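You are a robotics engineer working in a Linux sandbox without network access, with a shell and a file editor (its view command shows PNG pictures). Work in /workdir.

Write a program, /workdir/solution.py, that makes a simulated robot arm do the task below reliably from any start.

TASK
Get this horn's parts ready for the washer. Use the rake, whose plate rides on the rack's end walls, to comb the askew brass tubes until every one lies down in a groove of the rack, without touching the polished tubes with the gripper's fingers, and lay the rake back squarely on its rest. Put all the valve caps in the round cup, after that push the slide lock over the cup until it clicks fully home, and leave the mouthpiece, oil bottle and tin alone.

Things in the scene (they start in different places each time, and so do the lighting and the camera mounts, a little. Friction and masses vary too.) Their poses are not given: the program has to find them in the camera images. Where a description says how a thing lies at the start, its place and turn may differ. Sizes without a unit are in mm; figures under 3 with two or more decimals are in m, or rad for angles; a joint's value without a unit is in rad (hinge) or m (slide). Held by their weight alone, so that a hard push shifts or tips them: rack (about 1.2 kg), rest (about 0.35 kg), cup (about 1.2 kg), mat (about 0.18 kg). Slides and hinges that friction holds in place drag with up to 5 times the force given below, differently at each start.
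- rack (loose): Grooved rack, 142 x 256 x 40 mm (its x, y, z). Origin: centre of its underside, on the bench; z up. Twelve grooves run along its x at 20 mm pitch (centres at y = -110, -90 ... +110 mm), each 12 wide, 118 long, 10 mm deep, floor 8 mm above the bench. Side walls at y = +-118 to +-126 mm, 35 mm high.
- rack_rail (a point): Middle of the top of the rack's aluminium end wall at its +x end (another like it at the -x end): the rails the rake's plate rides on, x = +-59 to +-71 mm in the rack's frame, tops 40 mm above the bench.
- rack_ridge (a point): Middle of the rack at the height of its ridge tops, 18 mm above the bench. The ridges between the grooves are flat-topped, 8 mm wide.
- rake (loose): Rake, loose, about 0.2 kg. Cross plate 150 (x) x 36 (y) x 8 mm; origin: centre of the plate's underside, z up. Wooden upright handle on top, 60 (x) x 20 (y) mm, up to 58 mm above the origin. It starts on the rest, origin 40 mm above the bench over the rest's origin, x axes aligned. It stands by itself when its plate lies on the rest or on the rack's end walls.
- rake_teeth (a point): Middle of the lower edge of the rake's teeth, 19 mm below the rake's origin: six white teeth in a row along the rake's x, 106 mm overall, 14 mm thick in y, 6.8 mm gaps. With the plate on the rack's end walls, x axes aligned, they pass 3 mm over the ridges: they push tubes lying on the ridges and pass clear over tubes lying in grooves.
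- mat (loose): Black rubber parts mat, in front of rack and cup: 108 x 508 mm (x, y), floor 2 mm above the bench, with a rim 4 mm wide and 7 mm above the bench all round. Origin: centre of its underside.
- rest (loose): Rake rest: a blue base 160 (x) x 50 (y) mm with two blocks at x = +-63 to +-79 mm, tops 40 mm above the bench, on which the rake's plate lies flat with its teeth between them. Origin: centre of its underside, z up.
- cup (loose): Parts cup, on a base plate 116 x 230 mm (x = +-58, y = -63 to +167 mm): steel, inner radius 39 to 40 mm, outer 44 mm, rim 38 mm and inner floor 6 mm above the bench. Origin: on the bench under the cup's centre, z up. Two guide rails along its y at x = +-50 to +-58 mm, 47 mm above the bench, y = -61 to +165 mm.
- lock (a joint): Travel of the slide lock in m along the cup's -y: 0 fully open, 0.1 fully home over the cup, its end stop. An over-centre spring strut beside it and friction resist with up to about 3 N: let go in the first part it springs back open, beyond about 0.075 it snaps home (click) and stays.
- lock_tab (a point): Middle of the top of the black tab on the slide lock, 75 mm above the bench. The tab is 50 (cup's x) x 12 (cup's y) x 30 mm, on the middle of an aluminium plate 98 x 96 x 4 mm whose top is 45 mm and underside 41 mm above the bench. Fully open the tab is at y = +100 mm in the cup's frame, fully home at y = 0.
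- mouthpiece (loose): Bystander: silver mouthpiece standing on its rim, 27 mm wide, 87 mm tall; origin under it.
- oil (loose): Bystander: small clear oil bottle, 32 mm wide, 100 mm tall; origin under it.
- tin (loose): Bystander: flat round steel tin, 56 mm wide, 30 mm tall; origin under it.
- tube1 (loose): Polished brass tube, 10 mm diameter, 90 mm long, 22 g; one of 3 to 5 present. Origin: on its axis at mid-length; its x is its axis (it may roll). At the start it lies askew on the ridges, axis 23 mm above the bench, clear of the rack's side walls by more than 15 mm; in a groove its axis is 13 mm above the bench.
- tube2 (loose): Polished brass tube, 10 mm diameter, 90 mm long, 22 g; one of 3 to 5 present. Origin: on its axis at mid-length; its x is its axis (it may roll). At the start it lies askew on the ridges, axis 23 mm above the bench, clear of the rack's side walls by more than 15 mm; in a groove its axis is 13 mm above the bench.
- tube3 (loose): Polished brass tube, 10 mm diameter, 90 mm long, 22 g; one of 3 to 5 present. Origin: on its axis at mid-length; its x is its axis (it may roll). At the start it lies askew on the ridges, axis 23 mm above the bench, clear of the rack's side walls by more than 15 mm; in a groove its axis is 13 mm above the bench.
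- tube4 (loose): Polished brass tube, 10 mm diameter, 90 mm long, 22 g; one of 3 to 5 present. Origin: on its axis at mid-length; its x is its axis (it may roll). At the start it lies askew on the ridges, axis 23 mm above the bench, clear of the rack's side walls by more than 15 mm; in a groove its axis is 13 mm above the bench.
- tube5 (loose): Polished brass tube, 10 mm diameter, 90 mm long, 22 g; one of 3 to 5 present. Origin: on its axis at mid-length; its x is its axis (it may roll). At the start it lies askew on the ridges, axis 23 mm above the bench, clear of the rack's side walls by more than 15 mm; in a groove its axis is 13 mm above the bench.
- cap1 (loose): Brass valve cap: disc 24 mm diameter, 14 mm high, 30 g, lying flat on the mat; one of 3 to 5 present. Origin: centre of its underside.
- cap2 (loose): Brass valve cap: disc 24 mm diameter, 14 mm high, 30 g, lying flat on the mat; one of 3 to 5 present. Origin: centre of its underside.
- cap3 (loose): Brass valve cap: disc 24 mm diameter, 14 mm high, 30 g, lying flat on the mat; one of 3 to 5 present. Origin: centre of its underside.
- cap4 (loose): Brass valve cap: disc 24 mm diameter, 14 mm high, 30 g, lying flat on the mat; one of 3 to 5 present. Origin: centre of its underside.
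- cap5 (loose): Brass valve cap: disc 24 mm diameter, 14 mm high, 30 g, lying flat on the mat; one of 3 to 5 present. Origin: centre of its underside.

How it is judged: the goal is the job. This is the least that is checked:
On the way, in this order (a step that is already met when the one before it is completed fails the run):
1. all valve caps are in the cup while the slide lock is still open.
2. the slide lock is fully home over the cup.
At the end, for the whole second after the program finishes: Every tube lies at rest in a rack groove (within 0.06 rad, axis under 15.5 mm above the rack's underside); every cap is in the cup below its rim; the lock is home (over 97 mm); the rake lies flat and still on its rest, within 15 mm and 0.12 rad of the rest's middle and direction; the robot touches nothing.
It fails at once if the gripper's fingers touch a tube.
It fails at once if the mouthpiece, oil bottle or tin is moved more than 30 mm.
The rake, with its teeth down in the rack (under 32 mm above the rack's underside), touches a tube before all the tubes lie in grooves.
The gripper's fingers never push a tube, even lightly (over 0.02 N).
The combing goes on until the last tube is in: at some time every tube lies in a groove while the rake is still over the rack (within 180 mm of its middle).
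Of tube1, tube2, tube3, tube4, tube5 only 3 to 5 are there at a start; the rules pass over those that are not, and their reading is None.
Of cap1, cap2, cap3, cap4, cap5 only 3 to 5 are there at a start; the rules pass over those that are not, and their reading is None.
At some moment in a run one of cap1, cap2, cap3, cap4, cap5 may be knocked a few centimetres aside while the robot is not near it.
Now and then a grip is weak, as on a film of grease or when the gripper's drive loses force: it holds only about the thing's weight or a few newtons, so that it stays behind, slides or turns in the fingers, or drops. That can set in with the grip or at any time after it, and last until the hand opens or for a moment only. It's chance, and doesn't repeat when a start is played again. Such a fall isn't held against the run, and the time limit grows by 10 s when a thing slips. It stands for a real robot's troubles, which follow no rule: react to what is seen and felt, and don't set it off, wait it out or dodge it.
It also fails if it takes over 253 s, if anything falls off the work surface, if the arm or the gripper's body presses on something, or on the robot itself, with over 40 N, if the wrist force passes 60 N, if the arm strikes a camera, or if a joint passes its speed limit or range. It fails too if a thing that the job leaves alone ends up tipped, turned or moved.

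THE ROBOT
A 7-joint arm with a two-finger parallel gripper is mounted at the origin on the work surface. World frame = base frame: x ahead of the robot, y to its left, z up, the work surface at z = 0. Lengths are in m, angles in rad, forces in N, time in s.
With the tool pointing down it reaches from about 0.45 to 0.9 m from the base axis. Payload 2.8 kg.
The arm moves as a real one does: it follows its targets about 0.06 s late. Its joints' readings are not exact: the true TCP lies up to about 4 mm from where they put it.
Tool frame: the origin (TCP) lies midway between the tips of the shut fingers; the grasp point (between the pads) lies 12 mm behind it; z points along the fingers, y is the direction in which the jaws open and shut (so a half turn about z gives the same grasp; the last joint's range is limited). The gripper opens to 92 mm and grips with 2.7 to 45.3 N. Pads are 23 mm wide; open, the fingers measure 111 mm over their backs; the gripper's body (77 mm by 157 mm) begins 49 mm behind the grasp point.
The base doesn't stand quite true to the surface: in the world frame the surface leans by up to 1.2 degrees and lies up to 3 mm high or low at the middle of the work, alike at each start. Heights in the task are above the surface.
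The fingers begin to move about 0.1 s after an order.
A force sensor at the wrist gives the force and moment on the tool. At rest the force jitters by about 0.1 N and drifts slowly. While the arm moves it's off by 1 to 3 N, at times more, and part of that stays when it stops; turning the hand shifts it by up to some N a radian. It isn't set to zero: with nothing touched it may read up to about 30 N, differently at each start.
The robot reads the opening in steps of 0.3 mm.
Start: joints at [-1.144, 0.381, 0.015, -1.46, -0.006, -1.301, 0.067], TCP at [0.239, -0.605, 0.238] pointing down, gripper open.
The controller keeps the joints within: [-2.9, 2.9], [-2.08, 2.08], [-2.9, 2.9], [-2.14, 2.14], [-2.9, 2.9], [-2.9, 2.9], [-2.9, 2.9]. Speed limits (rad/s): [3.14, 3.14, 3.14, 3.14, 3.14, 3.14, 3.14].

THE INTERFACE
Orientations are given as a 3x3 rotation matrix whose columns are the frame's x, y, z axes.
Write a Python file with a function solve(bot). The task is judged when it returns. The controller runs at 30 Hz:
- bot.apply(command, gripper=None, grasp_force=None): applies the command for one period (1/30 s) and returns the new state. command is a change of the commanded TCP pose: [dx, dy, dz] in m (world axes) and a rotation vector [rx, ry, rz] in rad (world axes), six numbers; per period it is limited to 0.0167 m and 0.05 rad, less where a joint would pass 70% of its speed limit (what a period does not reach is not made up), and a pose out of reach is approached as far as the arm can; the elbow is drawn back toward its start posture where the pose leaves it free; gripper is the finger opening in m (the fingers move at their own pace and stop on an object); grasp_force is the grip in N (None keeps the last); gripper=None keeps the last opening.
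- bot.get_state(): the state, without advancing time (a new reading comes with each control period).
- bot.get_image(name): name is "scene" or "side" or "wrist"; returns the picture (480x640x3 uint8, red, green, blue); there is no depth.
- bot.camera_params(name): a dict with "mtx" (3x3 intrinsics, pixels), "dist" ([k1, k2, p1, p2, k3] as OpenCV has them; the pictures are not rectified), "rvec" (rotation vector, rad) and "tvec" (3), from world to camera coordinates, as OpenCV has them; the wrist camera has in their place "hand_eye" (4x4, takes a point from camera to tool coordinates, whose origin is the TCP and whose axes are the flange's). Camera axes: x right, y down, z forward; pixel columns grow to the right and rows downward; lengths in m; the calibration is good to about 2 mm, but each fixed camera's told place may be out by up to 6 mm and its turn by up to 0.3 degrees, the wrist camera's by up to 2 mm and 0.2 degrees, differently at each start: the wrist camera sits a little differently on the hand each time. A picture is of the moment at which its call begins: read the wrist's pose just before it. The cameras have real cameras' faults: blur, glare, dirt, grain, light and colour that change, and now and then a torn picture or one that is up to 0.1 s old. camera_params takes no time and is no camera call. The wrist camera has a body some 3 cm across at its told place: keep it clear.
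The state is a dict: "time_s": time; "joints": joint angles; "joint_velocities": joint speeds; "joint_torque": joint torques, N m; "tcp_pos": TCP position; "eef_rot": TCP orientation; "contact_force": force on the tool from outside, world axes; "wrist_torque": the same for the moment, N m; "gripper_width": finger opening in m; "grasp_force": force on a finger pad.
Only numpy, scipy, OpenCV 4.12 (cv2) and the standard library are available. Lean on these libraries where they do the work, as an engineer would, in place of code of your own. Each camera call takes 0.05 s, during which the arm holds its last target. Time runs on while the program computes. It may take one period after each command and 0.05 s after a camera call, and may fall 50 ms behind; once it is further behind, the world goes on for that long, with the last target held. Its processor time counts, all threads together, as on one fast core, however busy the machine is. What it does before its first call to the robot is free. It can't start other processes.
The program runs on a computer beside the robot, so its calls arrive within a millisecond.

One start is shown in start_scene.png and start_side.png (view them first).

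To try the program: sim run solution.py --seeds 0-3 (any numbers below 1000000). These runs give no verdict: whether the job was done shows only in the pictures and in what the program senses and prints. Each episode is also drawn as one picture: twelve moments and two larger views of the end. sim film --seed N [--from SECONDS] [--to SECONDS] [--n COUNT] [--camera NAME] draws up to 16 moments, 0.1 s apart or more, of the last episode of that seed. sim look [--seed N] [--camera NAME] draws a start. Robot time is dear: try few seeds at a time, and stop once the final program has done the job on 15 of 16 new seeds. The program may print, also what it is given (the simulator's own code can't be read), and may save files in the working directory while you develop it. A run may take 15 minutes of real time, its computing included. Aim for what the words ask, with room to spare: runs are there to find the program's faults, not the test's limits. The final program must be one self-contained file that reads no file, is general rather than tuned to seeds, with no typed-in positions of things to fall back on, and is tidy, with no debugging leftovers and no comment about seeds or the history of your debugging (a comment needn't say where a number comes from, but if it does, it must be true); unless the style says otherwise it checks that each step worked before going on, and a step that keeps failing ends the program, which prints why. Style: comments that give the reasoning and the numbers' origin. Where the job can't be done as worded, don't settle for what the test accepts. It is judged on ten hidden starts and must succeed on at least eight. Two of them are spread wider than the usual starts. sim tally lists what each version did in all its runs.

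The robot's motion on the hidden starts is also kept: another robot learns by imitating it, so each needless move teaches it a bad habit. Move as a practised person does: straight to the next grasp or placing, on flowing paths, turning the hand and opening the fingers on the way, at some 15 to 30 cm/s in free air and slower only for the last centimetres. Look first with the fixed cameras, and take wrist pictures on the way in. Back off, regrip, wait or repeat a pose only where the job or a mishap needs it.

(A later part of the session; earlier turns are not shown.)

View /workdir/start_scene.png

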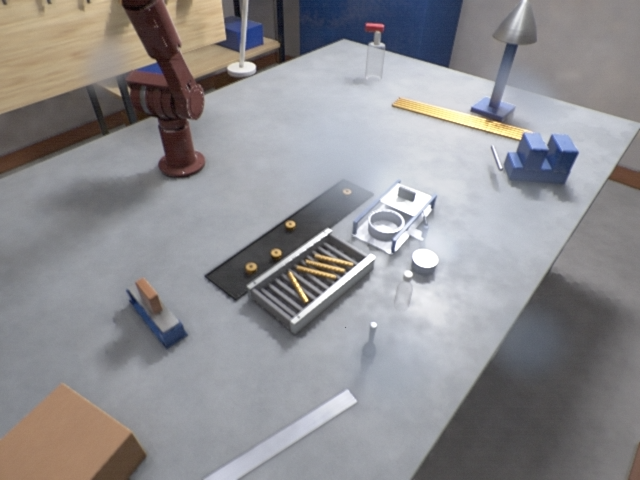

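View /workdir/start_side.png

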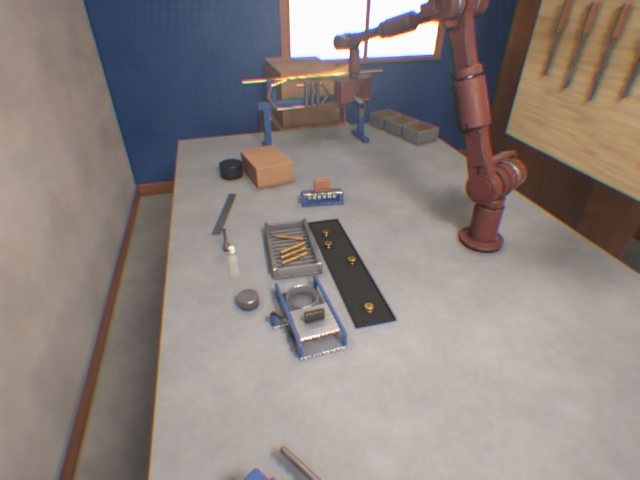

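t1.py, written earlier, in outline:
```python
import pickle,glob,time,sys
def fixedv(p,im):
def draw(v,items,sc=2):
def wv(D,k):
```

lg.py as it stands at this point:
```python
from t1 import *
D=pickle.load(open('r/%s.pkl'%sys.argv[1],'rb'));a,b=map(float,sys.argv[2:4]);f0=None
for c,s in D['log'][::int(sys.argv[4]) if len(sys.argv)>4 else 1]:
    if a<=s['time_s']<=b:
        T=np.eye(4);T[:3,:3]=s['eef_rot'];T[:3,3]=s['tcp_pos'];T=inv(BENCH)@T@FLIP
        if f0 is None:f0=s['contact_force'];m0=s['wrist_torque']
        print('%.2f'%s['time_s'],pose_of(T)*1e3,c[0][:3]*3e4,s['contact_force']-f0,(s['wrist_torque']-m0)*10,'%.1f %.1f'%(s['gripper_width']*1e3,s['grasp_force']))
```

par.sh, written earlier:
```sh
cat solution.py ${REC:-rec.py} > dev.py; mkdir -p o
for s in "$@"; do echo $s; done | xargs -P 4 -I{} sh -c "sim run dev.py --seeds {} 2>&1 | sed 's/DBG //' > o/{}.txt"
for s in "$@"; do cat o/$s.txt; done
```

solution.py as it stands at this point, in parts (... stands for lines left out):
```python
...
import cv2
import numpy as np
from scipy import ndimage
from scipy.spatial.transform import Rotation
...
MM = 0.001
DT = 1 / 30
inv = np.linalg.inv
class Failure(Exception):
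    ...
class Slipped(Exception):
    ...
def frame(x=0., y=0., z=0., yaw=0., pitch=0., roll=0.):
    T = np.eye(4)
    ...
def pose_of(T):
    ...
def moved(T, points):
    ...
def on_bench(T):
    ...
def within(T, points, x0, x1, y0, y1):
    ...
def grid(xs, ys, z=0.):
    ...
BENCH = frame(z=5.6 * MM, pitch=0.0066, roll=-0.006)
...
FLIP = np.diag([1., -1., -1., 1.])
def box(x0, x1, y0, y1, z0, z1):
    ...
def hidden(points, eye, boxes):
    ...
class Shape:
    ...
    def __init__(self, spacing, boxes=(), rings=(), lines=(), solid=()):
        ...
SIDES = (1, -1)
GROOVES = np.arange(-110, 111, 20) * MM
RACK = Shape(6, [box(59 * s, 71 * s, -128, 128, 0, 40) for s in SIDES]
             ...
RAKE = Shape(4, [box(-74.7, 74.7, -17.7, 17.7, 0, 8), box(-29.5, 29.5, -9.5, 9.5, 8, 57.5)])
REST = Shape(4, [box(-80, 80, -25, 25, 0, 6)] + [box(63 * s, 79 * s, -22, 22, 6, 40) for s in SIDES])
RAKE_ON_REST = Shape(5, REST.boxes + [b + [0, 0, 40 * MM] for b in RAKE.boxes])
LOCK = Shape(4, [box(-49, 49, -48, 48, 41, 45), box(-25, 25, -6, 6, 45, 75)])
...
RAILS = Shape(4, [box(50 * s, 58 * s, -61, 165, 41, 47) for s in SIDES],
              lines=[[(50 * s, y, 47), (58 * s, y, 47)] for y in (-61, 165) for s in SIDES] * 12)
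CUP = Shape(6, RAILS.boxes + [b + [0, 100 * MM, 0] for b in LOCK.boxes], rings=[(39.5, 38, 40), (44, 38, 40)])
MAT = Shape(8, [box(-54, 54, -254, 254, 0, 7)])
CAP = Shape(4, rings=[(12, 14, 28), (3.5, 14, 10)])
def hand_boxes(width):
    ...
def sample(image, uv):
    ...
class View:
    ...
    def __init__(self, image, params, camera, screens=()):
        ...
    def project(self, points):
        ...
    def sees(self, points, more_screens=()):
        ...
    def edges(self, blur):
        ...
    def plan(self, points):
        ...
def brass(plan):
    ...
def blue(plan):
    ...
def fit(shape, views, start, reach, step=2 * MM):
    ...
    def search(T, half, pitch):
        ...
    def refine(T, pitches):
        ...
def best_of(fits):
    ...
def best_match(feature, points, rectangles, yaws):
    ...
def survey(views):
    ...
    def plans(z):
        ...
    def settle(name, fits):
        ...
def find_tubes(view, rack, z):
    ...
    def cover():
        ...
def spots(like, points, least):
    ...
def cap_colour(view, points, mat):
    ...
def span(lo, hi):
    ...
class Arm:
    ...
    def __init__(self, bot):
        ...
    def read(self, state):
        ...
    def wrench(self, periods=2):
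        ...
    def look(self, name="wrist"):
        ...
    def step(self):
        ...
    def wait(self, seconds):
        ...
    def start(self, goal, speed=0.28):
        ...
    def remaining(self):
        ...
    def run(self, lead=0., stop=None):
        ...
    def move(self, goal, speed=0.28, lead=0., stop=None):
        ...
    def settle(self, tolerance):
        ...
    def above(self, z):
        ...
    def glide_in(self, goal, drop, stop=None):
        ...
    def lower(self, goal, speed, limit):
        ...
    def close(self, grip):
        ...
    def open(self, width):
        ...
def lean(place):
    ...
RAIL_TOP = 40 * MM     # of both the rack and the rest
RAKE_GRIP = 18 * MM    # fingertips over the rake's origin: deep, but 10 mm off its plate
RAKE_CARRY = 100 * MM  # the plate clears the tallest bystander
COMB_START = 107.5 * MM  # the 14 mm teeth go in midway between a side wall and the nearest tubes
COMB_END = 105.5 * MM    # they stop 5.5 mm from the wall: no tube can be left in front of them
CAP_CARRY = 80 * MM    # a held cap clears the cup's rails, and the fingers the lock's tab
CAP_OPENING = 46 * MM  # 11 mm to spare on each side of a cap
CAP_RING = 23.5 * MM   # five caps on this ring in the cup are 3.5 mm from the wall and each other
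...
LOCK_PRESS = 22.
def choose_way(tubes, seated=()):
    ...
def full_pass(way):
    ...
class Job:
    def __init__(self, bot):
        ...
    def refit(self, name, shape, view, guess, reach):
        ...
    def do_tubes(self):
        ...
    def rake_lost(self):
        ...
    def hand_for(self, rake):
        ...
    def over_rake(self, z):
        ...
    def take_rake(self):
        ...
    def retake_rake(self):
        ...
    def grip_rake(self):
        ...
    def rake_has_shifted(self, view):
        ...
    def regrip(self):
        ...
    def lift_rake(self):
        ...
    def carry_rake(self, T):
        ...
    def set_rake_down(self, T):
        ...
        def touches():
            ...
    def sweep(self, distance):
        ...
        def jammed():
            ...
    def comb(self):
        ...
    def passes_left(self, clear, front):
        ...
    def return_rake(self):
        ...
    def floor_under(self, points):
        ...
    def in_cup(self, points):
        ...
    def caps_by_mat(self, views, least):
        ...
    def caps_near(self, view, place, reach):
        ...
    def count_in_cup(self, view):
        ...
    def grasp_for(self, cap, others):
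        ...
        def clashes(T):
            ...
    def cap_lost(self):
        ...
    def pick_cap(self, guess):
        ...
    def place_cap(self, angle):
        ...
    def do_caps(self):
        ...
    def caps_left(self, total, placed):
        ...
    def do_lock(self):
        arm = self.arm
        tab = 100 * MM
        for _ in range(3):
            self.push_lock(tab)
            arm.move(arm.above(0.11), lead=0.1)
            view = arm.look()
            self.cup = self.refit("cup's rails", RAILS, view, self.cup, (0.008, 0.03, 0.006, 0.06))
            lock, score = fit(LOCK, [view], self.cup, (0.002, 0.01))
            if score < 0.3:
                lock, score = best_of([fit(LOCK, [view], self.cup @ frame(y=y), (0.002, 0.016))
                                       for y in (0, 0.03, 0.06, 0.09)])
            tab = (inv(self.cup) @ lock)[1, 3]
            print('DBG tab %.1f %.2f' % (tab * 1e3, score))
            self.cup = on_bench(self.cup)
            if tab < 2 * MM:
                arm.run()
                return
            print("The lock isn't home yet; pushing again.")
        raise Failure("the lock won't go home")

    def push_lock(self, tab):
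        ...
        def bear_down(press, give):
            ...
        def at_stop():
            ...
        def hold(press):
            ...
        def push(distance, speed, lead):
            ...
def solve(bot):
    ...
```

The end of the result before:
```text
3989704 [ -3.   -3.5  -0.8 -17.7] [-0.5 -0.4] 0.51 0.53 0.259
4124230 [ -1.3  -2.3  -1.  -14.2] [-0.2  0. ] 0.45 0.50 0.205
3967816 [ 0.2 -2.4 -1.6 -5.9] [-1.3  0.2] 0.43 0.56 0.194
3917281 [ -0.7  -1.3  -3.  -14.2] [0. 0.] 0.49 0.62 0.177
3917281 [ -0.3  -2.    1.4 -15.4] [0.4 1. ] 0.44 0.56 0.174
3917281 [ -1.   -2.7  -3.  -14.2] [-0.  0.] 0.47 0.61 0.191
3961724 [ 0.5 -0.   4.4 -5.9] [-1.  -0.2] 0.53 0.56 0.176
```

```bash
cd /workdir; sed -i 's/(0.008, 0.03, 0.006, 0.06)/(0.006, 0.016, 0.004, 0.04)/' solution.py; time sh par.sh 5 6 7 8 9 10 11 12 | grep -v -e release -e 'grip False' -e picture: -e '1 run' -e printed | sed 's/array//g; s/(forces smoothed.*limit)//'
```

```text
seed 5: ran (42.05 s, 0.32 s of it while the program computed)
  peaks : {'wrist_N': 22.9, 'joint_speed': 0.23}
    [486.4  43.5   3. ] [635.9 202.6  49.8] [ 443.9 -348.8 -264.5] [643.7 -43.1 -49.8] [-50.5  33.5  63.5] [ 107.5 -105.5] 4
    rake [ -7.7  -5.5  -1.6 -25.3] 0.42 t=2.3
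    first [ 1.4 30.3] -0.27998805706052404 -0.5250000000000256 0.5485861897468567
    held [-0.2  0.6  5.8] 0.45
    rack [ 6.4 -2.6 -1.6 -2. ] 0.51 t=6.1
    down [-0.2  1.1 39.5  1.  -0.3  0.2]
    sweep False [-0.8 -0.5 -0.1 -0.5] [ 0.4  0.8  2.6 -0.3] [ 1.1  1.6  6.6 -0.2] [  -0.2 -107.9   39.7   -2.6   -0.3   -0.1]
    held [-0.3  0.6  8.7] 0.54
    rack [-0.7  1.  -3.   0. ] 0.67 t=11.7
    tubes [-71.5 -11.5  51.5   0.    0.    0. ]
    held [  0.   -2.4 -10.1] 0.51
    down [-0.1 -0.  40.   0.1  1.4  0.1]
    placed [ 0.2 -0.5 37.4  0.   0.   0. ] 0.6141147017478943
    cap [(([ 5.9, -1.1]), 0.61), (([23.3, 89.9]), 0.7)] 0.00
    cup [ 5.3  2.  -4.4  0. ] 0.43 t=19.9
    cap [(([ 5.8, -1.8]), 0.63)] 0.00
    cup [-0.2  0.9 -4.   0. ] 0.45 t=25.8
    cap [(([2.6, 1.3]), 0.61), (([24.7, 84.9]), 0.62)] 0.00
    cup [-0.5  1.  -6.4  3.3] 0.49 t=30.5
    cap [(([4.9, 1.6]), 0.61)] 0.00
    cup [ 0.8 -2.5 -3.4 -0. ] 0.50 t=35.2
    counted 3 of 4 4
    lock end [ 0.3 17.6 44.  -1.8  5.3 22.2] max [ 4.3  5.3 22.4]
    cup's rails [ -3.   -2.7  -2.  -17.7] 0.47 t=40.6
    tab 0.2 0.58
    Done: tubes in their grooves, rake on its rest, caps in the cup, lock home.
    key 4133705
seed 6: ran (46.09 s, 0.31 s of it while the program computed)
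  peaks : {'wrist_N': 23.06, 'joint_speed': 0.36}
    [470.1  46.   -1.7] [610.6 206.   36.4] [ 467.4 -363.1 -154.4] [621.4 -53.3 -32. ] [-79.  -50.5   9.5  38.   68. ] [-107.5  -35.   107.5 -105.5] 4
    rake [-7.3 -8.5  0.8 -0. ] 0.44 t=2.3
    first [1.6 4.3] 0.11060342335597248 -0.9750000000000592 0.5388290286064148
    held [ -0.2   0.3 -11.5] 0.52
    rack [ 4.5 -2.9  0.4  0. ] 0.48 t=5.4
    down [ 0.5  0.1 39.4 -0.8 -0.9 -0.5]
    sweep False [-0.4 -0.7  0.7 -0.5] [ 0.4  0.3  2.4 -0.5] [ 2.1  1.5  6.  -0.4] [ -0.4 -39.2  39.6   0.   -0.6  -5.8]
    held [  0.   -1.8 -30.3] 0.50
    rack [ 0.9  3.4  0.8 -7.1] 0.58 t=9.4
    down [ 0.2  0.8 39.4  0.9 -0.3 -0. ]
    sweep False [ 0.1  0.1 -0.2 -0.5] [ 0.5  0.7  2.6 -0.4] [ 0.9  1.3  5.8 -0.2] [  -0.4 -108.    39.6   -3.    -0.1   -0.1]
    held [ -0.1  -0.  -17.3] 0.53
    rack [-1.   0.7 -0.4  0. ] 0.57 t=14.9
    tubes [-70.  -50.5 -31.   30.5  50.    0.    0.    0.    0.    0. ]
    held [  0.   -0.3 -20.2] 0.53
    down [-0.  -0.2 39.9  0.1  0.6 -0. ]
    placed [-0.  -0.2 41.  -0.   0.   0. ] 0.563843846321106
    cap [(([23. , 54.3]), 0.56), (([ 3., 74.]), 0.67)] 0.05
    cup [ 3.1  1.7 -1.8  0. ] 0.39 t=23.7
    cap [(([0.9, 4.5]), 0.62)] 0.10
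    cup [ 0.3  0.6 -1.2  7.8] 0.41 t=29.6
    cap [(([3.5, 1. ]), 0.62)] 0.03
    cup [ 0.7 -1.5  1.   2.2] 0.41 t=34.4
    cap [(([5.3, 1.8]), 0.65)] 0.00
    cup [0.  0.  0.4 0. ] 0.42 t=39.2
    counted 3 of 4 4
    lock end [ 0.2 17.2 44.  -1.6  5.7 22.7] max [ 3.9  5.9 22.7]
    cup's rails [ -4.7  -3.2  -0.4 -26. ] 0.48 t=44.7
    tab 0.0 0.57
    Done: tubes in their grooves, rake on its rest, caps in the cup, lock home.
    key 4103110
seed 7: ran (44.73 s, 0.31 s of it while the program computed)
  peaks : {'wrist_N': 23.04, 'joint_speed': 0.2}
    [484.  -20.5  -2.2] [631.7 122.2  -3.3] [ 481.  -368.2   16.5] [ 639.4 -111.3  -67.6] [-71.5 -49.   41.   68. ] [-107.5  -35.   107.5 -105.5] 4
    rake [-8.1 -4.8 -1.6  8.4] 0.46 t=2.4
    first [-1.4 -1.4] -1.5073607270856262 0.14999999999998345 0.5366591215133667
    held [-0.5 -1.5 -2.9] 0.48
    rack [ 2.   0.  -1.4  2. ] 0.51 t=5.4
    down [ 1.4  0.2 39.7 -0.2 -3.1 -0.9]
    sweep False [-0.1 -0.3  0.3 -0.5] [ 0.3  0.3  2.4 -0.4] [ 1.   1.3  6.2 -0.3] [  0.5 -33.2  39.7   2.   -1.   -0.3]
    held [-0.5 -0.8 13. ] 0.41
    rack [ 1.5 -0.1  0.4  5.1] 0.51 t=9.4
    down [-0.   0.1 39.5  0.4  0.4 -0.3]
    sweep False [-0.1 -0.2 -0.4 -0.5] [ 0.4  0.5  2.6 -0.3] [ 0.9  1.4  5.7 -0.2] [  -0.4 -107.7   39.9   -2.8   -0.1    0.1]
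    held [-0.2 -0.5  0. ] 0.46
    rack [-1.2  0.3 -1.6 -2. ] 0.56 t=14.9
    tubes [-70.  -50.5  30.5  51.5   0.    0.    0.    0. ]
    held [ 0.  -1.8 -2.9] 0.48
    down [-0.2 -0.  40.1  0.3  1.3  0.4]
    placed [ 0.  -0.2 39.   0.   0.   0. ] 0.5642378330230713
    cap [(([ 1.5, -0.9]), 0.64), (([-18.4,  88.7]), 0.7)] 0.00
    cup [ 2.7 -0.  -3.6 -2.2] 0.45 t=22.7
    cap [(([3.8, 0.6]), 0.64), (([ 7.5, 77.5]), 0.72)] 0.00
    cup [-0.5  0.5 -2.4 -0. ] 0.47 t=28.2
    cap [(([ 3.6, -0.7]), 0.67)] 0.00
    cup [ 0.2 -0.7 -1.2 -0. ] 0.44 t=33.1
    cap [(([ 3.6, -1.8]), 0.6)] 0.00
    cup [ 0.2 -0.2 -2.   2.2] 0.44 t=37.9
    counted 3 of 4 4
    lock end [-0.  17.1 44.  -1.5  4.6 21.9] max [ 4.7  4.8 22.5]
    cup's rails [ -4.   -2.   -1.8 -17.7] 0.51 t=43.3
    tab -0.2 0.57
    Done: tubes in their grooves, rake on its rest, caps in the cup, lock home.
    key 4125357
seed 8: ran (41.13 s, 0.36 s of it while the program computed)
  peaks : {'wrist_N': 22.82, 'joint_speed': 0.22}
    [465.4 -34.7  -1.7] [608.3  97.9 -38.1] [ 492.1 -377.8 -165.8] [ 609.4 -122.6   58.7] [-44.5  11.   68. ] [ 107.5 -105.5] 4
    rake [-12.    0.2  -1.8  11.8] 0.47 t=2.4
    first [ -0.7 -20.2] -0.8288340504301486 0.3749999999999032 0.47772321105003357
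    held [-0.   0.8  4.3] 0.45
    rack [ 4.   0.2  0.  10.2] 0.55 t=5.9
    down [ 0.8  2.8 39.1  2.3 -1.3 -0.2]
    sweep False [ 0.1  0.4  1.1 -0.5] [ 0.5  1.4  2.6 -0.3] [ 1.   2.   7.7 -0. ] [  -0.5 -107.8   39.6   -1.1   -0.2   -0.2]
    held [-0.4 -0.5 17.3] 0.46
    rack [-0.   0.7 -1.8 -0. ] 0.57 t=11.5
    tubes [-8.5 50.   0.   0. ]
    held [-0.4 -1.1 14.4] 0.41
    down [-0.1 -0.  39.9  0.4  1.1  0.3]
    placed [ 0.3 -0.2 39.6  0.   0.   0. ] 0.6071990728378296
    cap [(([3. , 0.7]), 0.66)] 0.02
    cup [ 2.4  5.  -1.2 -0. ] 0.44 t=19.2
    cap [(([2., 2.]), 0.68), (([10.1, 77.6]), 0.62)] 0.03
    cup [ 0.   0.6 -1.6  3.3] 0.46 t=24.3
    cap [(([2.1, 1.5]), 0.66)] 0.00
    cup [ 0.4 -0.7 -0.6  4.5] 0.48 t=28.8
    cap [(([10. , 46.2]), 0.65)] 0.04
    cup [-0.4  0.2 -1.  -2.2] 0.50 t=34.3
    counted 3 of 4 4
    lock end [-0.2 18.3 44.  -1.5  6.8 22.1] max [ 3.6  6.8 22.7]
    cup's rails [ -4.3  -3.7  -1.  -21.3] 0.53 t=39.7
    tab 0.4 0.61
    Done: tubes in their grooves, rake on its rest, caps in the cup, lock home.
    key 3721520
seed 9: ran (42.01 s, 0.28 s of it while the program computed)
  peaks : {'wrist_N': 23.22, 'joint_speed': 0.23}
    [491.7  69.2   7.4] [632.  228.8  45.2] [ 489.  -324.4   57. ] [652.6 -31.1  68.3] [-76.    9.5  65. ] [ 107.5 -105.5] 4
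    rake [-10.7 -11.8  -1.4  -3.4] 0.43 t=2.4
    first [ 1.9 20.2] -1.4318173055817003 -0.9749999999999481 0.45743730664253235
    held [-0.4 -0.   4.3] 0.44
    rack [ 5.8 -3.  -0.4 -2. ] 0.48 t=6.2
    down [ 0.2  2.  39.4  1.  -1.4 -0.1]
    sweep False [-0.1 -0.3  1.4 -0.5] [ 0.5  0.7  2.7 -0.3] [ 0.9  1.1  7.5 -0.2] [  -0.4 -107.9   39.7   -1.9   -0.2   -0.1]
    held [-0.  -0.8 -4.3] 0.52
    rack [-0.8  0.8 -1.2  2. ] 0.59 t=11.7
    tubes [-50.5  50.    0.    0. ]
    held [-0.  -0.3 -2.9] 0.45
    down [-0.2 -0.  39.9  0.2  1.2  0.5]
    placed [ 0.2 -0.2 39.   0.   0.   0. ] 0.5578667521476746
    cap [(([ 3.1, -1.8]), 0.57)] 0.00
    cup [ 5.6  0.2 -3.4 -2.2] 0.38 t=19.8
    cap [(([2.7, 1.6]), 0.55)] 0.00
    cup [-0.5  0.6 -3.   0. ] 0.41 t=25.5
    cap [(([3.5, 3.7]), 0.57)] 0.00
    cup [ 0.  -1.2 -1.6  0. ] 0.42 t=30.2
    cap [(([3.8, 3.5]), 0.58)] 0.00
    cup [ 0.   0.8 -3.6  2.2] 0.44 t=35.1
    counted 3 of 4 4
    lock end [-0.1 16.8 44.1 -1.9  4.7 21.8] max [ 3.5  4.7 22.9]
    cup's rails [ -3.   -4.2  -0.6 -21.3] 0.43 t=40.6
    tab 0.2 0.49
    Done: tubes in their grooves, rake on its rest, caps in the cup, lock home.
    key 4241398
seed 10: ran (40.93 s, 0.27 s of it while the program computed)
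  peaks : {'wrist_N': 22.48, 'joint_speed': 0.22}
    [440.1 -36.9  -0.9] [592.7 113.   63.2] [ 454.6 -346.2   21.5] [ 601.2 -146.   -92.6] [-74.5 -46.   11.   68. ] [-107.5  105.5] 4
    rake [-9.5 -8.5 -0.8 15.2] 0.46 t=2.4
    first [ 0.3 20.2] -2.246575975864428 1.1250000000000426 0.5668244361877441
    held [-0.2 -2.1  1.4] 0.48
    rack [ 1.4 -1.1 -2.2 10.2] 0.56 t=5.2
    down [ 0.6  0.4 39.7  0.2 -0.5 -0.1]
    sweep False [-0.1 -0.5  0.5 -0.8] [ 0.5  0.3  2.5 -0.6] [ 1.1  1.1  5.4 -0.4] [ -0.3 107.5  39.5   2.3   0.8   0.3]
    held [-0.2 -1.8 -2.9] 0.44
    rack [ 1.2 -0.5 -2.  -2. ] 0.55 t=10.6
    tubes [-52. -31.  29.   0.   0.   0.]
    held [  0.1  -4.8 -20.2] 0.50
    down [-0.1 -0.2 36.5 -0.   0.1  0. ]
    placed [ 0.5 -0.5 37.4  0.   0.   0. ] 0.6391429901123047
    cap [(([3., 2.]), 0.67)] 0.00
    cup [ 2.   1.2 -4.4 11.1] 0.40 t=18.9
    cap [(([32.8, -3.9]), 0.58)] 0.03
    cup [-0.7  0.7 -4.  -3.3] 0.44 t=24.9
    cap [(([2.1, 3.8]), 0.68), (([-14.2,  84. ]), 0.56)] 0.03
    cup [ 0.7 -0.7 -1.6  2.2] 0.45 t=29.4
    cap [(([3.9, 2.9]), 0.6)] 0.03
    cup [-0.1  0.  -3.6  2.2] 0.43 t=34.2
    counted 3 of 4 4
    lock end [-0.7 18.4 43.9 -1.1  5.4 21.5] max [ 4.6  5.4 22.6]
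    cup's rails [ -3.4  -2.2  -2.6 -18.9] 0.48 t=39.5
    tab -0.4 0.56
    Done: tubes in their grooves, rake on its rest, caps in the cup, lock home.
    key 4363159
seed 11: ran (46.57 s, 0.27 s of it while the program computed)
  peaks : {'wrist_N': 22.26, 'joint_speed': 0.22}
    [437.7 -36.9   3. ] [596.1 105.9  44.8] [ 409.2 -370.5 -236.7] [ 581.9 -132.6 -113.9] [-73.   36.5  69.5] [ 107.5 -105.5] 5
    rake [-10.5  -1.7  -1.   -8.4] 0.47 t=2.1
    first [ 0.6 13. ] 0.24591908024342457 -0.3749999999998477 0.5165125727653503
    held [-0.1 -0.  -1.4] 0.45
    rack [ 3.3 -2.  -0.6  2. ] 0.61 t=5.7
    down [-0.3  2.  39.2  2.6  1.1  0.1]
    sweep False [-0.5  0.5  1.2 -0.6] [ 0.3  1.1  2.6 -0.3] [ 0.7  2.   5.5 -0.1] [  -0.3 -108.    39.6   -4.4   -0.7   -0.2]
    held [-0.2 -0.8 -2.9] 0.50
    rack [-0.8  0.6 -2.6  0. ] 0.58 t=11.2
    tubes [11. 50.  0.  0.]
    held [-0.1 -0.3  0. ] 0.48
    down [-0.1  0.2 39.8  0.2  0.7  0.9]
    placed [ 0.  -0.5 38.6  3.8  0.   0. ] 0.6074085831642151
    cap [(([0.9, 0.1]), 0.58), (([-28.2,  65. ]), 0.66)] 0.00
    cup [ 2.8 -0.2 -2.6 -3.3] 0.41 t=18.9
    cap [(([4.2, 1.6]), 0.64), (([47.6, 91.7]), 0.61)] 0.15
    cup [-0.5  1.3 -3.   0. ] 0.45 t=24.7
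    cap [(([4.4, 1.6]), 0.61)] 0.08
    cup [ 0.5 -0.7 -2.2  0. ] 0.45 t=29.6
    cap [(([33.7, 14. ]), 0.62), (([-19.5,  85.8]), 0.61)] 0.11
    cup [ 0.  -0.2 -2.6  0. ] 0.46 t=34.8
    cap [(([6.4, 2.4]), 0.57)] 0.14
    cup [ 0.1  0.2 -1.4  0. ] 0.47 t=39.7
    counted 4 of 5 5
    lock end [-0.3 17.9 44.  -1.1  4.8 21.3] max [ 4.4  4.8 22.4]
    cup's rails [ -2.1  -2.2   2.6 -13. ] 0.48 t=45.2
    tab 0.3 0.58
    Done: tubes in their grooves, rake on its rest, caps in the cup, lock home.
    key 3777115
seed 12: ran (40.82 s, 0.22 s of it while the program computed)
  peaks : {'wrist_N': 22.69, 'joint_speed': 0.22}
    [473.5 132.7   3.9] [614.6 271.7 -25.1] [ 410.8 -243.9 -265.8] [618.1  45.3 -80.7] [-68.5 -40.   14.   30.5] [-107.5  105.5] 4
    rake [-11.7  -5.3  -2.   16.9] 0.43 t=2.4
    first [ 2.3 13. ] 1.1822561925378583 -0.14999999999992797 0.5106438994407654
    held [ -0.2  -1.2 -15.9] 0.45
    rack [ 3.8  3.1 -0.8 -0. ] 0.47 t=5.6
    down [ 0.2  1.3 39.6  2.1 -0.  -0.3]
    sweep False [-0.2 -0.9  1.  -0.5] [ 0.4  0.1  2.6 -0.4] [ 0.7  0.6  7.6 -0.4] [ -0.2 107.3  39.7   1.3  -0.1   0.3]
    held [-0.3 -0.3  2.9] 0.46
    rack [ 1.  -1.2 -0.8  2. ] 0.62 t=11.1
    tubes [-52.  -31.   30.5  50.    0.    0.    0.    0. ]
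    held [ 0.  -1.3 -8.7] 0.47
    down [-0.1  0.1 39.7  0.5  1.1  0.3]
    placed [ 0.  0. 39. -0.  0.  0.] 0.5807126760482788
    cap [(([2.9, 2.5]), 0.6), (([34.1, 85.5]), 0.65)] 0.00
    cup [ 6.2  3.6 -0.6 -2.2] 0.46 t=19.9
    cap [(([14.7,  9. ]), 0.57)] 0.00
    cup [-0.2  0.5 -1.4  5.6] 0.46 t=25.1
    cap [(([4.1, 4.5]), 0.63), (([ 4.8, 83.8]), 0.64)] 0.00
    cup [-0.7 -0.3 -0.8 -5.6] 0.43 t=29.4
    cap [(([5.5, 3.5]), 0.56)] 0.00
    cup [ 0.2 -0.4 -0.6  0. ] 0.46 t=33.9
    counted 3 of 4 4
    lock end [ 1.  16.5 44.1 -0.6  4.9 20.7] max [ 2.9  4.9 23. ]
    cup's rails [ -3.8  -4.5   0.  -18.9] 0.52 t=39.4
    tab 0.2 0.64
    Done: tubes in their grooves, rake on its rest, caps in the cup, lock home.
    key 3922851

real	2m46.006s
user	0m0.261s
sys	0m0.084s
```

```bash
cd /workdir; cat > sheet.py <<'E'
from t1 import *
import re
o=[]
for sd in sys.argv[1:]:
    k=re.search(r'key (\d+)',open('o/%s.txt'%sd).read())[1]
    D=pickle.load(open('r/%s.pkl'%k,'rb'));I=D['im'];S=[i for i,x in enumerate(I) if x[0]=='scene'][-1]
    mat,cup,rest,rack,err=survey([wv(D,0),wv(D,1)])
    def pl(v): 
        v.camera=err[0]@v.camera
        return np.ascontiguousarray(sample(v.image,v.project(moved(rack,grid(span(-260,260)[::1]*1.0,span(-340,340),.015)))).transpose(1,0,2)[::-1,::-1,::-1])
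    def crop(i,c,h=260,w=340):
        u,v=c;return I[i][2][v-h//2:v+h//2,u-w//2:u+w//2,::-1]
    sv=wv(D,S);sv.camera=err[0]@sv.camera
    r=sample(sv.image,sv.project(moved(rack,grid(np.arange(-130,130)*.0009,np.arange(-170,170)*.0009,.015)))).transpose(1,0,2)[::-1,::-1,::-1]
    P=[i for i,x in enumerate(I) if x[0]=='wrist' and x[1]['gripper_width']>.04 and x[1]['tcp_pos'][2]>.095 and x[1]['time_s']>8][:1] or [2]
    row=np.hstack([r,crop(P[0],(340,235),w=160),crop(S-1,(360,235),w=260),crop(len(I)-1,(320,235),w=400),cv2.resize(I[S][2][120:420,120:520,::-1],(346,260))]).copy();cv2.putText(row,sd,(3,25),0,.9,(0,255,0),2);o.append(row)
tile(o,2 if len(o)>8 else 1)
E
python3 sheet.py 5 6 7 8 9 10 11 12; python3 lg.py 4103110 7.2 8.3; python3 lg.py 4103110 41.6 44.6 3
```

View /workdir/m.png

```text
7.22 [ 613.5 -130.2   56.   -32.8    2.2   -0.2] [ 5.5 59.3 -1.6] [0. 0. 0.] [0. 0. 0.] 19.8 40.0
7.26 [ 613.6 -128.2   56.   -32.2    2.4   -0.3] [ 5.1 59.1 -2. ] [0.  0.  0.3] [-0.4  1.3  0.3] 19.8 40.0
7.29 [ 613.8 -126.2   56.   -32.     2.1   -0.3] [ 5.  58.6 -2.1] [0.2 0.2 0.7] [-0.3  1.4  0.1] 19.8 40.0
7.33 [ 614.  -124.2   56.   -31.8    1.8   -0.3] [ 4.5 58.  -1.6] [0.1 0.3 0.6] [-0.1  1.6  0.2] 19.8 40.0
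7.36 [ 614.2 -122.3   56.   -31.6    1.7   -0.3] [ 3.9 57.6 -1.4] [0.  0.1 0.8] [-0.2  1.6  0.3] 19.8 40.0
7.39 [ 614.3 -120.3   56.   -31.5    1.8   -0.3] [ 3.6 57.1 -1.4] [0.1 0.3 0.4] [-0.2  1.5  0.3] 19.8 40.0
7.42 [ 614.3 -118.4   56.   -31.4    1.9   -0.3] [ 3.5 56.7 -1.5] [0.4 0.6 0.2] [-0.1  1.3  0.4] 19.8 40.0
7.46 [ 614.4 -116.5   56.   -31.5    1.9   -0.2] [ 3.5 56.4 -1.9] [-0.1 -0.1 -0.2] [-0.   1.4  0.2] 19.8 40.0
7.49 [ 614.5 -114.6   56.   -31.5    1.9   -0.3] [ 3.4 56.2 -2.2] [ 0.4 -0.3 -0.2] [-0.2  1.5  0.4] 19.8 40.0
7.53 [ 614.6 -112.7   56.   -31.5    1.8   -0.3] [ 3.2 56.1 -2.4] [ 0.1 -0.3 -0.4] [-0.1  1.5  0.4] 19.8 40.0
7.56 [ 614.7 -110.9   56.   -31.5    1.9   -0.3] [ 3.1 56.  -2.5] [ 0.1 -0.5 -0.3] [-0.2  1.4  0.4] 19.8 40.0
7.59 [ 614.8 -109.    56.   -31.6    1.9   -0.3] [ 3.1 56.1 -2.6] [-0.3 -0.3  0.3] [-0.1  1.4  0.4] 19.8 40.0
7.62 [ 614.9 -107.2   56.   -31.7    1.9   -0.4] [ 3.  56.1 -2.2] [0.4 0.1 0.1] [-0.2  1.5  0.4] 19.8 40.0
7.66 [ 614.9 -105.4   56.   -31.9    1.8   -0.4] [ 2.9 56.2 -2. ] [0.4 0.3 0.5] [-0.3  1.5  0.4] 19.8 40.0
7.69 [ 615.  -103.5   56.   -32.     1.8   -0.4] [ 2.8 55.8 -1.8] [0.3 0.4 0.4] [-0.2  1.4  0.2] 19.8 40.0
7.72 [ 615.1 -102.3   56.   -25.5    1.8   -2.4] [ 2.6 49.5 -1.6] [ 0.2 -0.6 -0.3] [-1.4  1.4  2.4] 19.8 40.0
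7.76 [ 615.1 -101.9   56.1  -25.4    1.6   -5. ] [ 2.2 39.5 -2.1] [ 0.4 -1.7 -0. ] [-5.   1.9  1.2] 19.8 40.0
7.79 [ 615.  -101.9   56.1  -29.1    0.8   -5.6] [ 1.7 28.9 -2.2] [ 0.4 -1.5  0. ] [-3.5  1.6  0.9] 19.8 40.0
7.83 [ 615.  -102.    56.1  -32.     0.3   -5.8] [ 1.8  8.6 -1.9] [ 0.2 -2.3 -0. ] [-4.5  1.8  1. ] 19.8 40.0
7.86 [ 615.  -101.7   56.1  -32.     0.2   -5.8] [ 1.9  1.  -1.8] [ 0.2 -3.   0.2] [-7.2  2.1  1.2] 19.8 40.0
7.89 [ 614.9 -101.2   56.1  -33.5    0.3   -4.7] [1.8 0.  0.8] [-0.2 -2.5  0.6] [-5.9  2.   0.9] 19.8 40.0
7.92 [ 614.9 -100.6   56.   -34.2    0.4   -3.5] [ 2.2 10.9 14.5] [ 0.1 -2.7  0.7] [-5.7  2.8  0.9] 19.8 40.0
7.96 [ 614.9 -100.1   56.   -34.5    0.4   -2.6] [ 2.4 11.  36.3] [ 0.  -2.9  0.7] [-6.   2.8  1. ] 19.8 40.0
7.99 [614.8 -99.5  56.2 -34.7   0.4  -1.7] [ 2.6  9.4 66.9] [-0.1 -2.9 -1.2] [-6.3  1.7  1. ] 19.8 40.0
8.03 [614.8 -98.5  56.9 -35.    0.1  -0.2] [  3.1   7.4 101.4] [-0.  -2.4 -2.1] [-4.8  1.5  0.9] 19.8 40.0
8.06 [614.8 -97.3  58.9 -35.2   0.1   1.6] [  3.4   4.2 135.7] [ 0.8 -1.7 -3.4] [-2.3  0.5  0.6] 19.8 40.0
8.09 [614.5 -94.8  62.2 -39.9   2.    6.9] [  3.4  -0.1 165.5] [ 0.1 -0.  -3.3] [1.2 1.2 0.2] 19.8 40.0
8.12 [614.  -92.2  66.9 -34.7   6.4   8.2] [  4.7  -9.  187.1] [-0.5 -0.4 -2.6] [-0.4  1.6  0.4] 19.8 40.0
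8.16 [614.1 -90.   72.7 -27.7   7.5   8.3] [  6.8  -9.6 197.7] [-0.8 -0.4 -2.3] [-0.5  2.   0.2] 19.8 40.0
8.19 [615.1 -88.2  79.3 -24.3   5.9   8.9] [  6.2  -9.6 197.7] [ 0.   2.6 -1.8] [2.9 1.2 0.4] 19.8 40.0
8.22 [616.2 -88.1  86.3 -23.8   3.    8.3] [  2.5  -9.7 187.1] [ 0.5  1.1 -2. ] [0.9 1.2 0.3] 19.8 40.0
8.26 [617.3 -88.8  93.1 -23.7  -0.5   7.2] [ -1.7  -9.8 165.6] [ 0.8  0.7 -2.5] [0.7 1.2 0.2] 19.8 40.0
8.29 [618.3 -89.4  99.5 -24.2  -4.    6.6] [ -5.7  -9.1 135.9] [ 0.6  0.4 -1.7] [0.6 0.2 0.3] 19.8 40.0
41.64 [600.9 315.8  49.3  42.7   3.9  -2.6] [ -0.3   7.6 -28.5] [0. 0. 0.] [0. 0. 0.] 0.6 0.0
41.74 [601.9 315.9  47.6  42.2   0.8  -1.1] [ -3.6  10.6 -27.8] [0.4 0.6 0.7] [ 0.2  0.1 -0. ] 0.6 0.0
41.84 [602.4 316.8  44.7  43.2  -2.4   0.7] [ -6.1   7.  -29.4] [0.8 0.7 0. ] [ 0.4 -0.4 -0.1] 0.6 0.0
41.94 [602.3 316.8  44.4  46.4  -2.6  -2.6] [ 0.5  0.4 74.2] [0.2 0.3 9.8] [-0.3 -0.1 -0.2] 0.6 5.1
42.04 [602.3 316.8  44.4  46.8  -2.8  -2.9] [  0.2  -0.9 -19.6] [0.4 0.  9.1] [-0.4 -0.1 -0.3] 0.6 4.5
42.14 [602.3 316.8  44.4  47.6  -2.6  -3.2] [ -0.1  -0.8 -18.2] [-0.5 -0.1 12.5] [-0.8  1.6 -0.5] 0.6 6.2
42.24 [602.3 316.9  44.3  48.1  -2.6  -3. ] [ -6.1   1.7 -10.9] [-2.6 -1.  15.7] [-2.7  5.4 -0.7] 0.6 7.8
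42.34 [602.3 316.8  44.2  48.1  -2.6  -1.7] [ -5.4 -44.4  -7.9] [-3.6 -1.4 19.6] [-3.1  7.6 -0.7] 0.6 9.7
42.44 [602.3 316.8  44.2  52.7  -6.3   2.8] [ -1.6 -88.9  -0.7] [-0.2  1.4 19.7] [ 1.1  1.2 -0.9] 0.6 9.6
42.54 [602.4 314.2  44.2  52.7  -9.2  12.9] [  -0.1 -101.3   -3. ] [-1.1  5.6 18.2] [ 8.9  3.  -0.7] 0.6 9.3
42.64 [602.6 306.6  44.2  54.4  -9.1  13.6] [   3.  -101.1   -4.9] [-1.4  5.  19.2] [ 8.9  3.3 -0.7] 0.6 9.4
42.74 [602.9 297.4  44.2  54.3  -8.5  13. ] [   1.8 -101.2   -2.7] [-1.6  6.3 20.6] [ 9.5  4.3 -0.9] 0.6 10.2
42.84 [603.2 287.6  44.1  53.7  -7.8  12. ] [   0.9 -101.2   -1.3] [-1.4  5.7 20.4] [ 9.4  4.6 -0.8] 0.6 10.5
42.94 [603.6 277.4  44.1  52.8  -7.1  10.6] [  -0.7 -101.3   -0. ] [-2.2  5.8 21.2] [ 9.   4.9 -0.8] 0.6 10.8
43.04 [603.9 266.8  44.1  51.7  -6.3   8.8] [   0.1 -101.2    0.5] [-1.7  5.4 21.7] [ 8.2  4.5 -0.7] 0.6 10.8
43.14 [604.3 255.6  44.1  50.2  -5.2   6.3] [   0.1 -101.2    0.6] [-1.5  4.5 21.8] [ 6.7  3.7 -0.6] 0.6 10.9
43.24 [604.7 244.   44.1  48.4  -3.6   3.4] [  1.  -99.5   0.3] [-1.2  3.6 21.7] [ 5.4  2.9 -0.4] 0.6 10.9
43.34 [605.  233.   44.1  46.3  -1.7   0.5] [  0.1 -50.4  -0.1] [-0.4  2.2 21.2] [ 3.8  2.1 -0.1] 0.6 10.8
43.44 [605.2 226.6  44.   45.4  -0.2  -1.2] [  1.2 -31.8  -0.4] [-0.3  2.2 21.9] [ 3.3  1.6 -0.1] 0.6 11.0
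43.54 [605.3 223.6  44.   45.6   0.   -0.6] [  0.4 -29.8   0.4] [-0.3  2.4 22. ] [ 3.6  1.6 -0.1] 0.6 11.0
43.64 [605.4 220.8  44.   46.   -0.1  -0.3] [  0.1 -30.6  -0.1] [-0.6  2.7 22.1] [ 3.7  1.7 -0.3] 0.6 11.0
43.74 [605.5 217.8  44.   46.2  -0.3  -0.1] [  0.4 -30.6   0.5] [-0.5  2.9 22.3] [ 3.7  1.7 -0.2] 0.6 11.0
43.84 [605.6 216.8  44.   46.4  -1.8   3.4] [ -1.  -34.6   1.3] [-1.9  6.7 22.7] [10.8  4.9 -0.3] 0.6 11.1
43.94 [605.7 216.4  44.1  47.2  -3.2   4.1] [-5.2 19.4 36.7] [ 0.7  5.6 16.7] [ 9.1 -0.4 -0.3] 0.6 8.4
44.04 [604.3 215.   44.2  45.1   0.7   0.4] [10.3 14.3 24.1] [ 3.8  3.  14. ] [ 5.7 -5.9 -0.4] 0.6 7.0
44.14 [603.  214.1  44.3  44.3   6.   -2.7] [ 9.1  6.2 19.3] [3.8 2.5 6.5] [ 3.9 -6.3 -0.3] 0.6 3.2
44.24 [602.3 213.7  44.4  43.5   8.8  -3.9] [-3.6 36.9 39.6] [3.5 2.1 5. ] [ 3.1 -5.9 -0.2] 0.6 2.6
44.34 [598.  212.3  45.9  39.   21.8  -8.3] [  5.4  37.6 146.2] [-1.   1.  -1.8] [ 1.5  0.1 -0.1] 0.6 0.5
44.44 [597.6 213.5  60.5  38.5  25.1  -9.1] [ 12.2   1.3 216.5] [0.1 1.3 0.1] [ 0.2  0.  -0.1] 0.6 0.0
44.54 [600.4 216.4  82.8  40.9  17.4  -5.6] [  7.3  11.9 179.1] [-0.1  0.6  0.5] [ 0.1 -0.2 -0. ] 0.6 0.0
```

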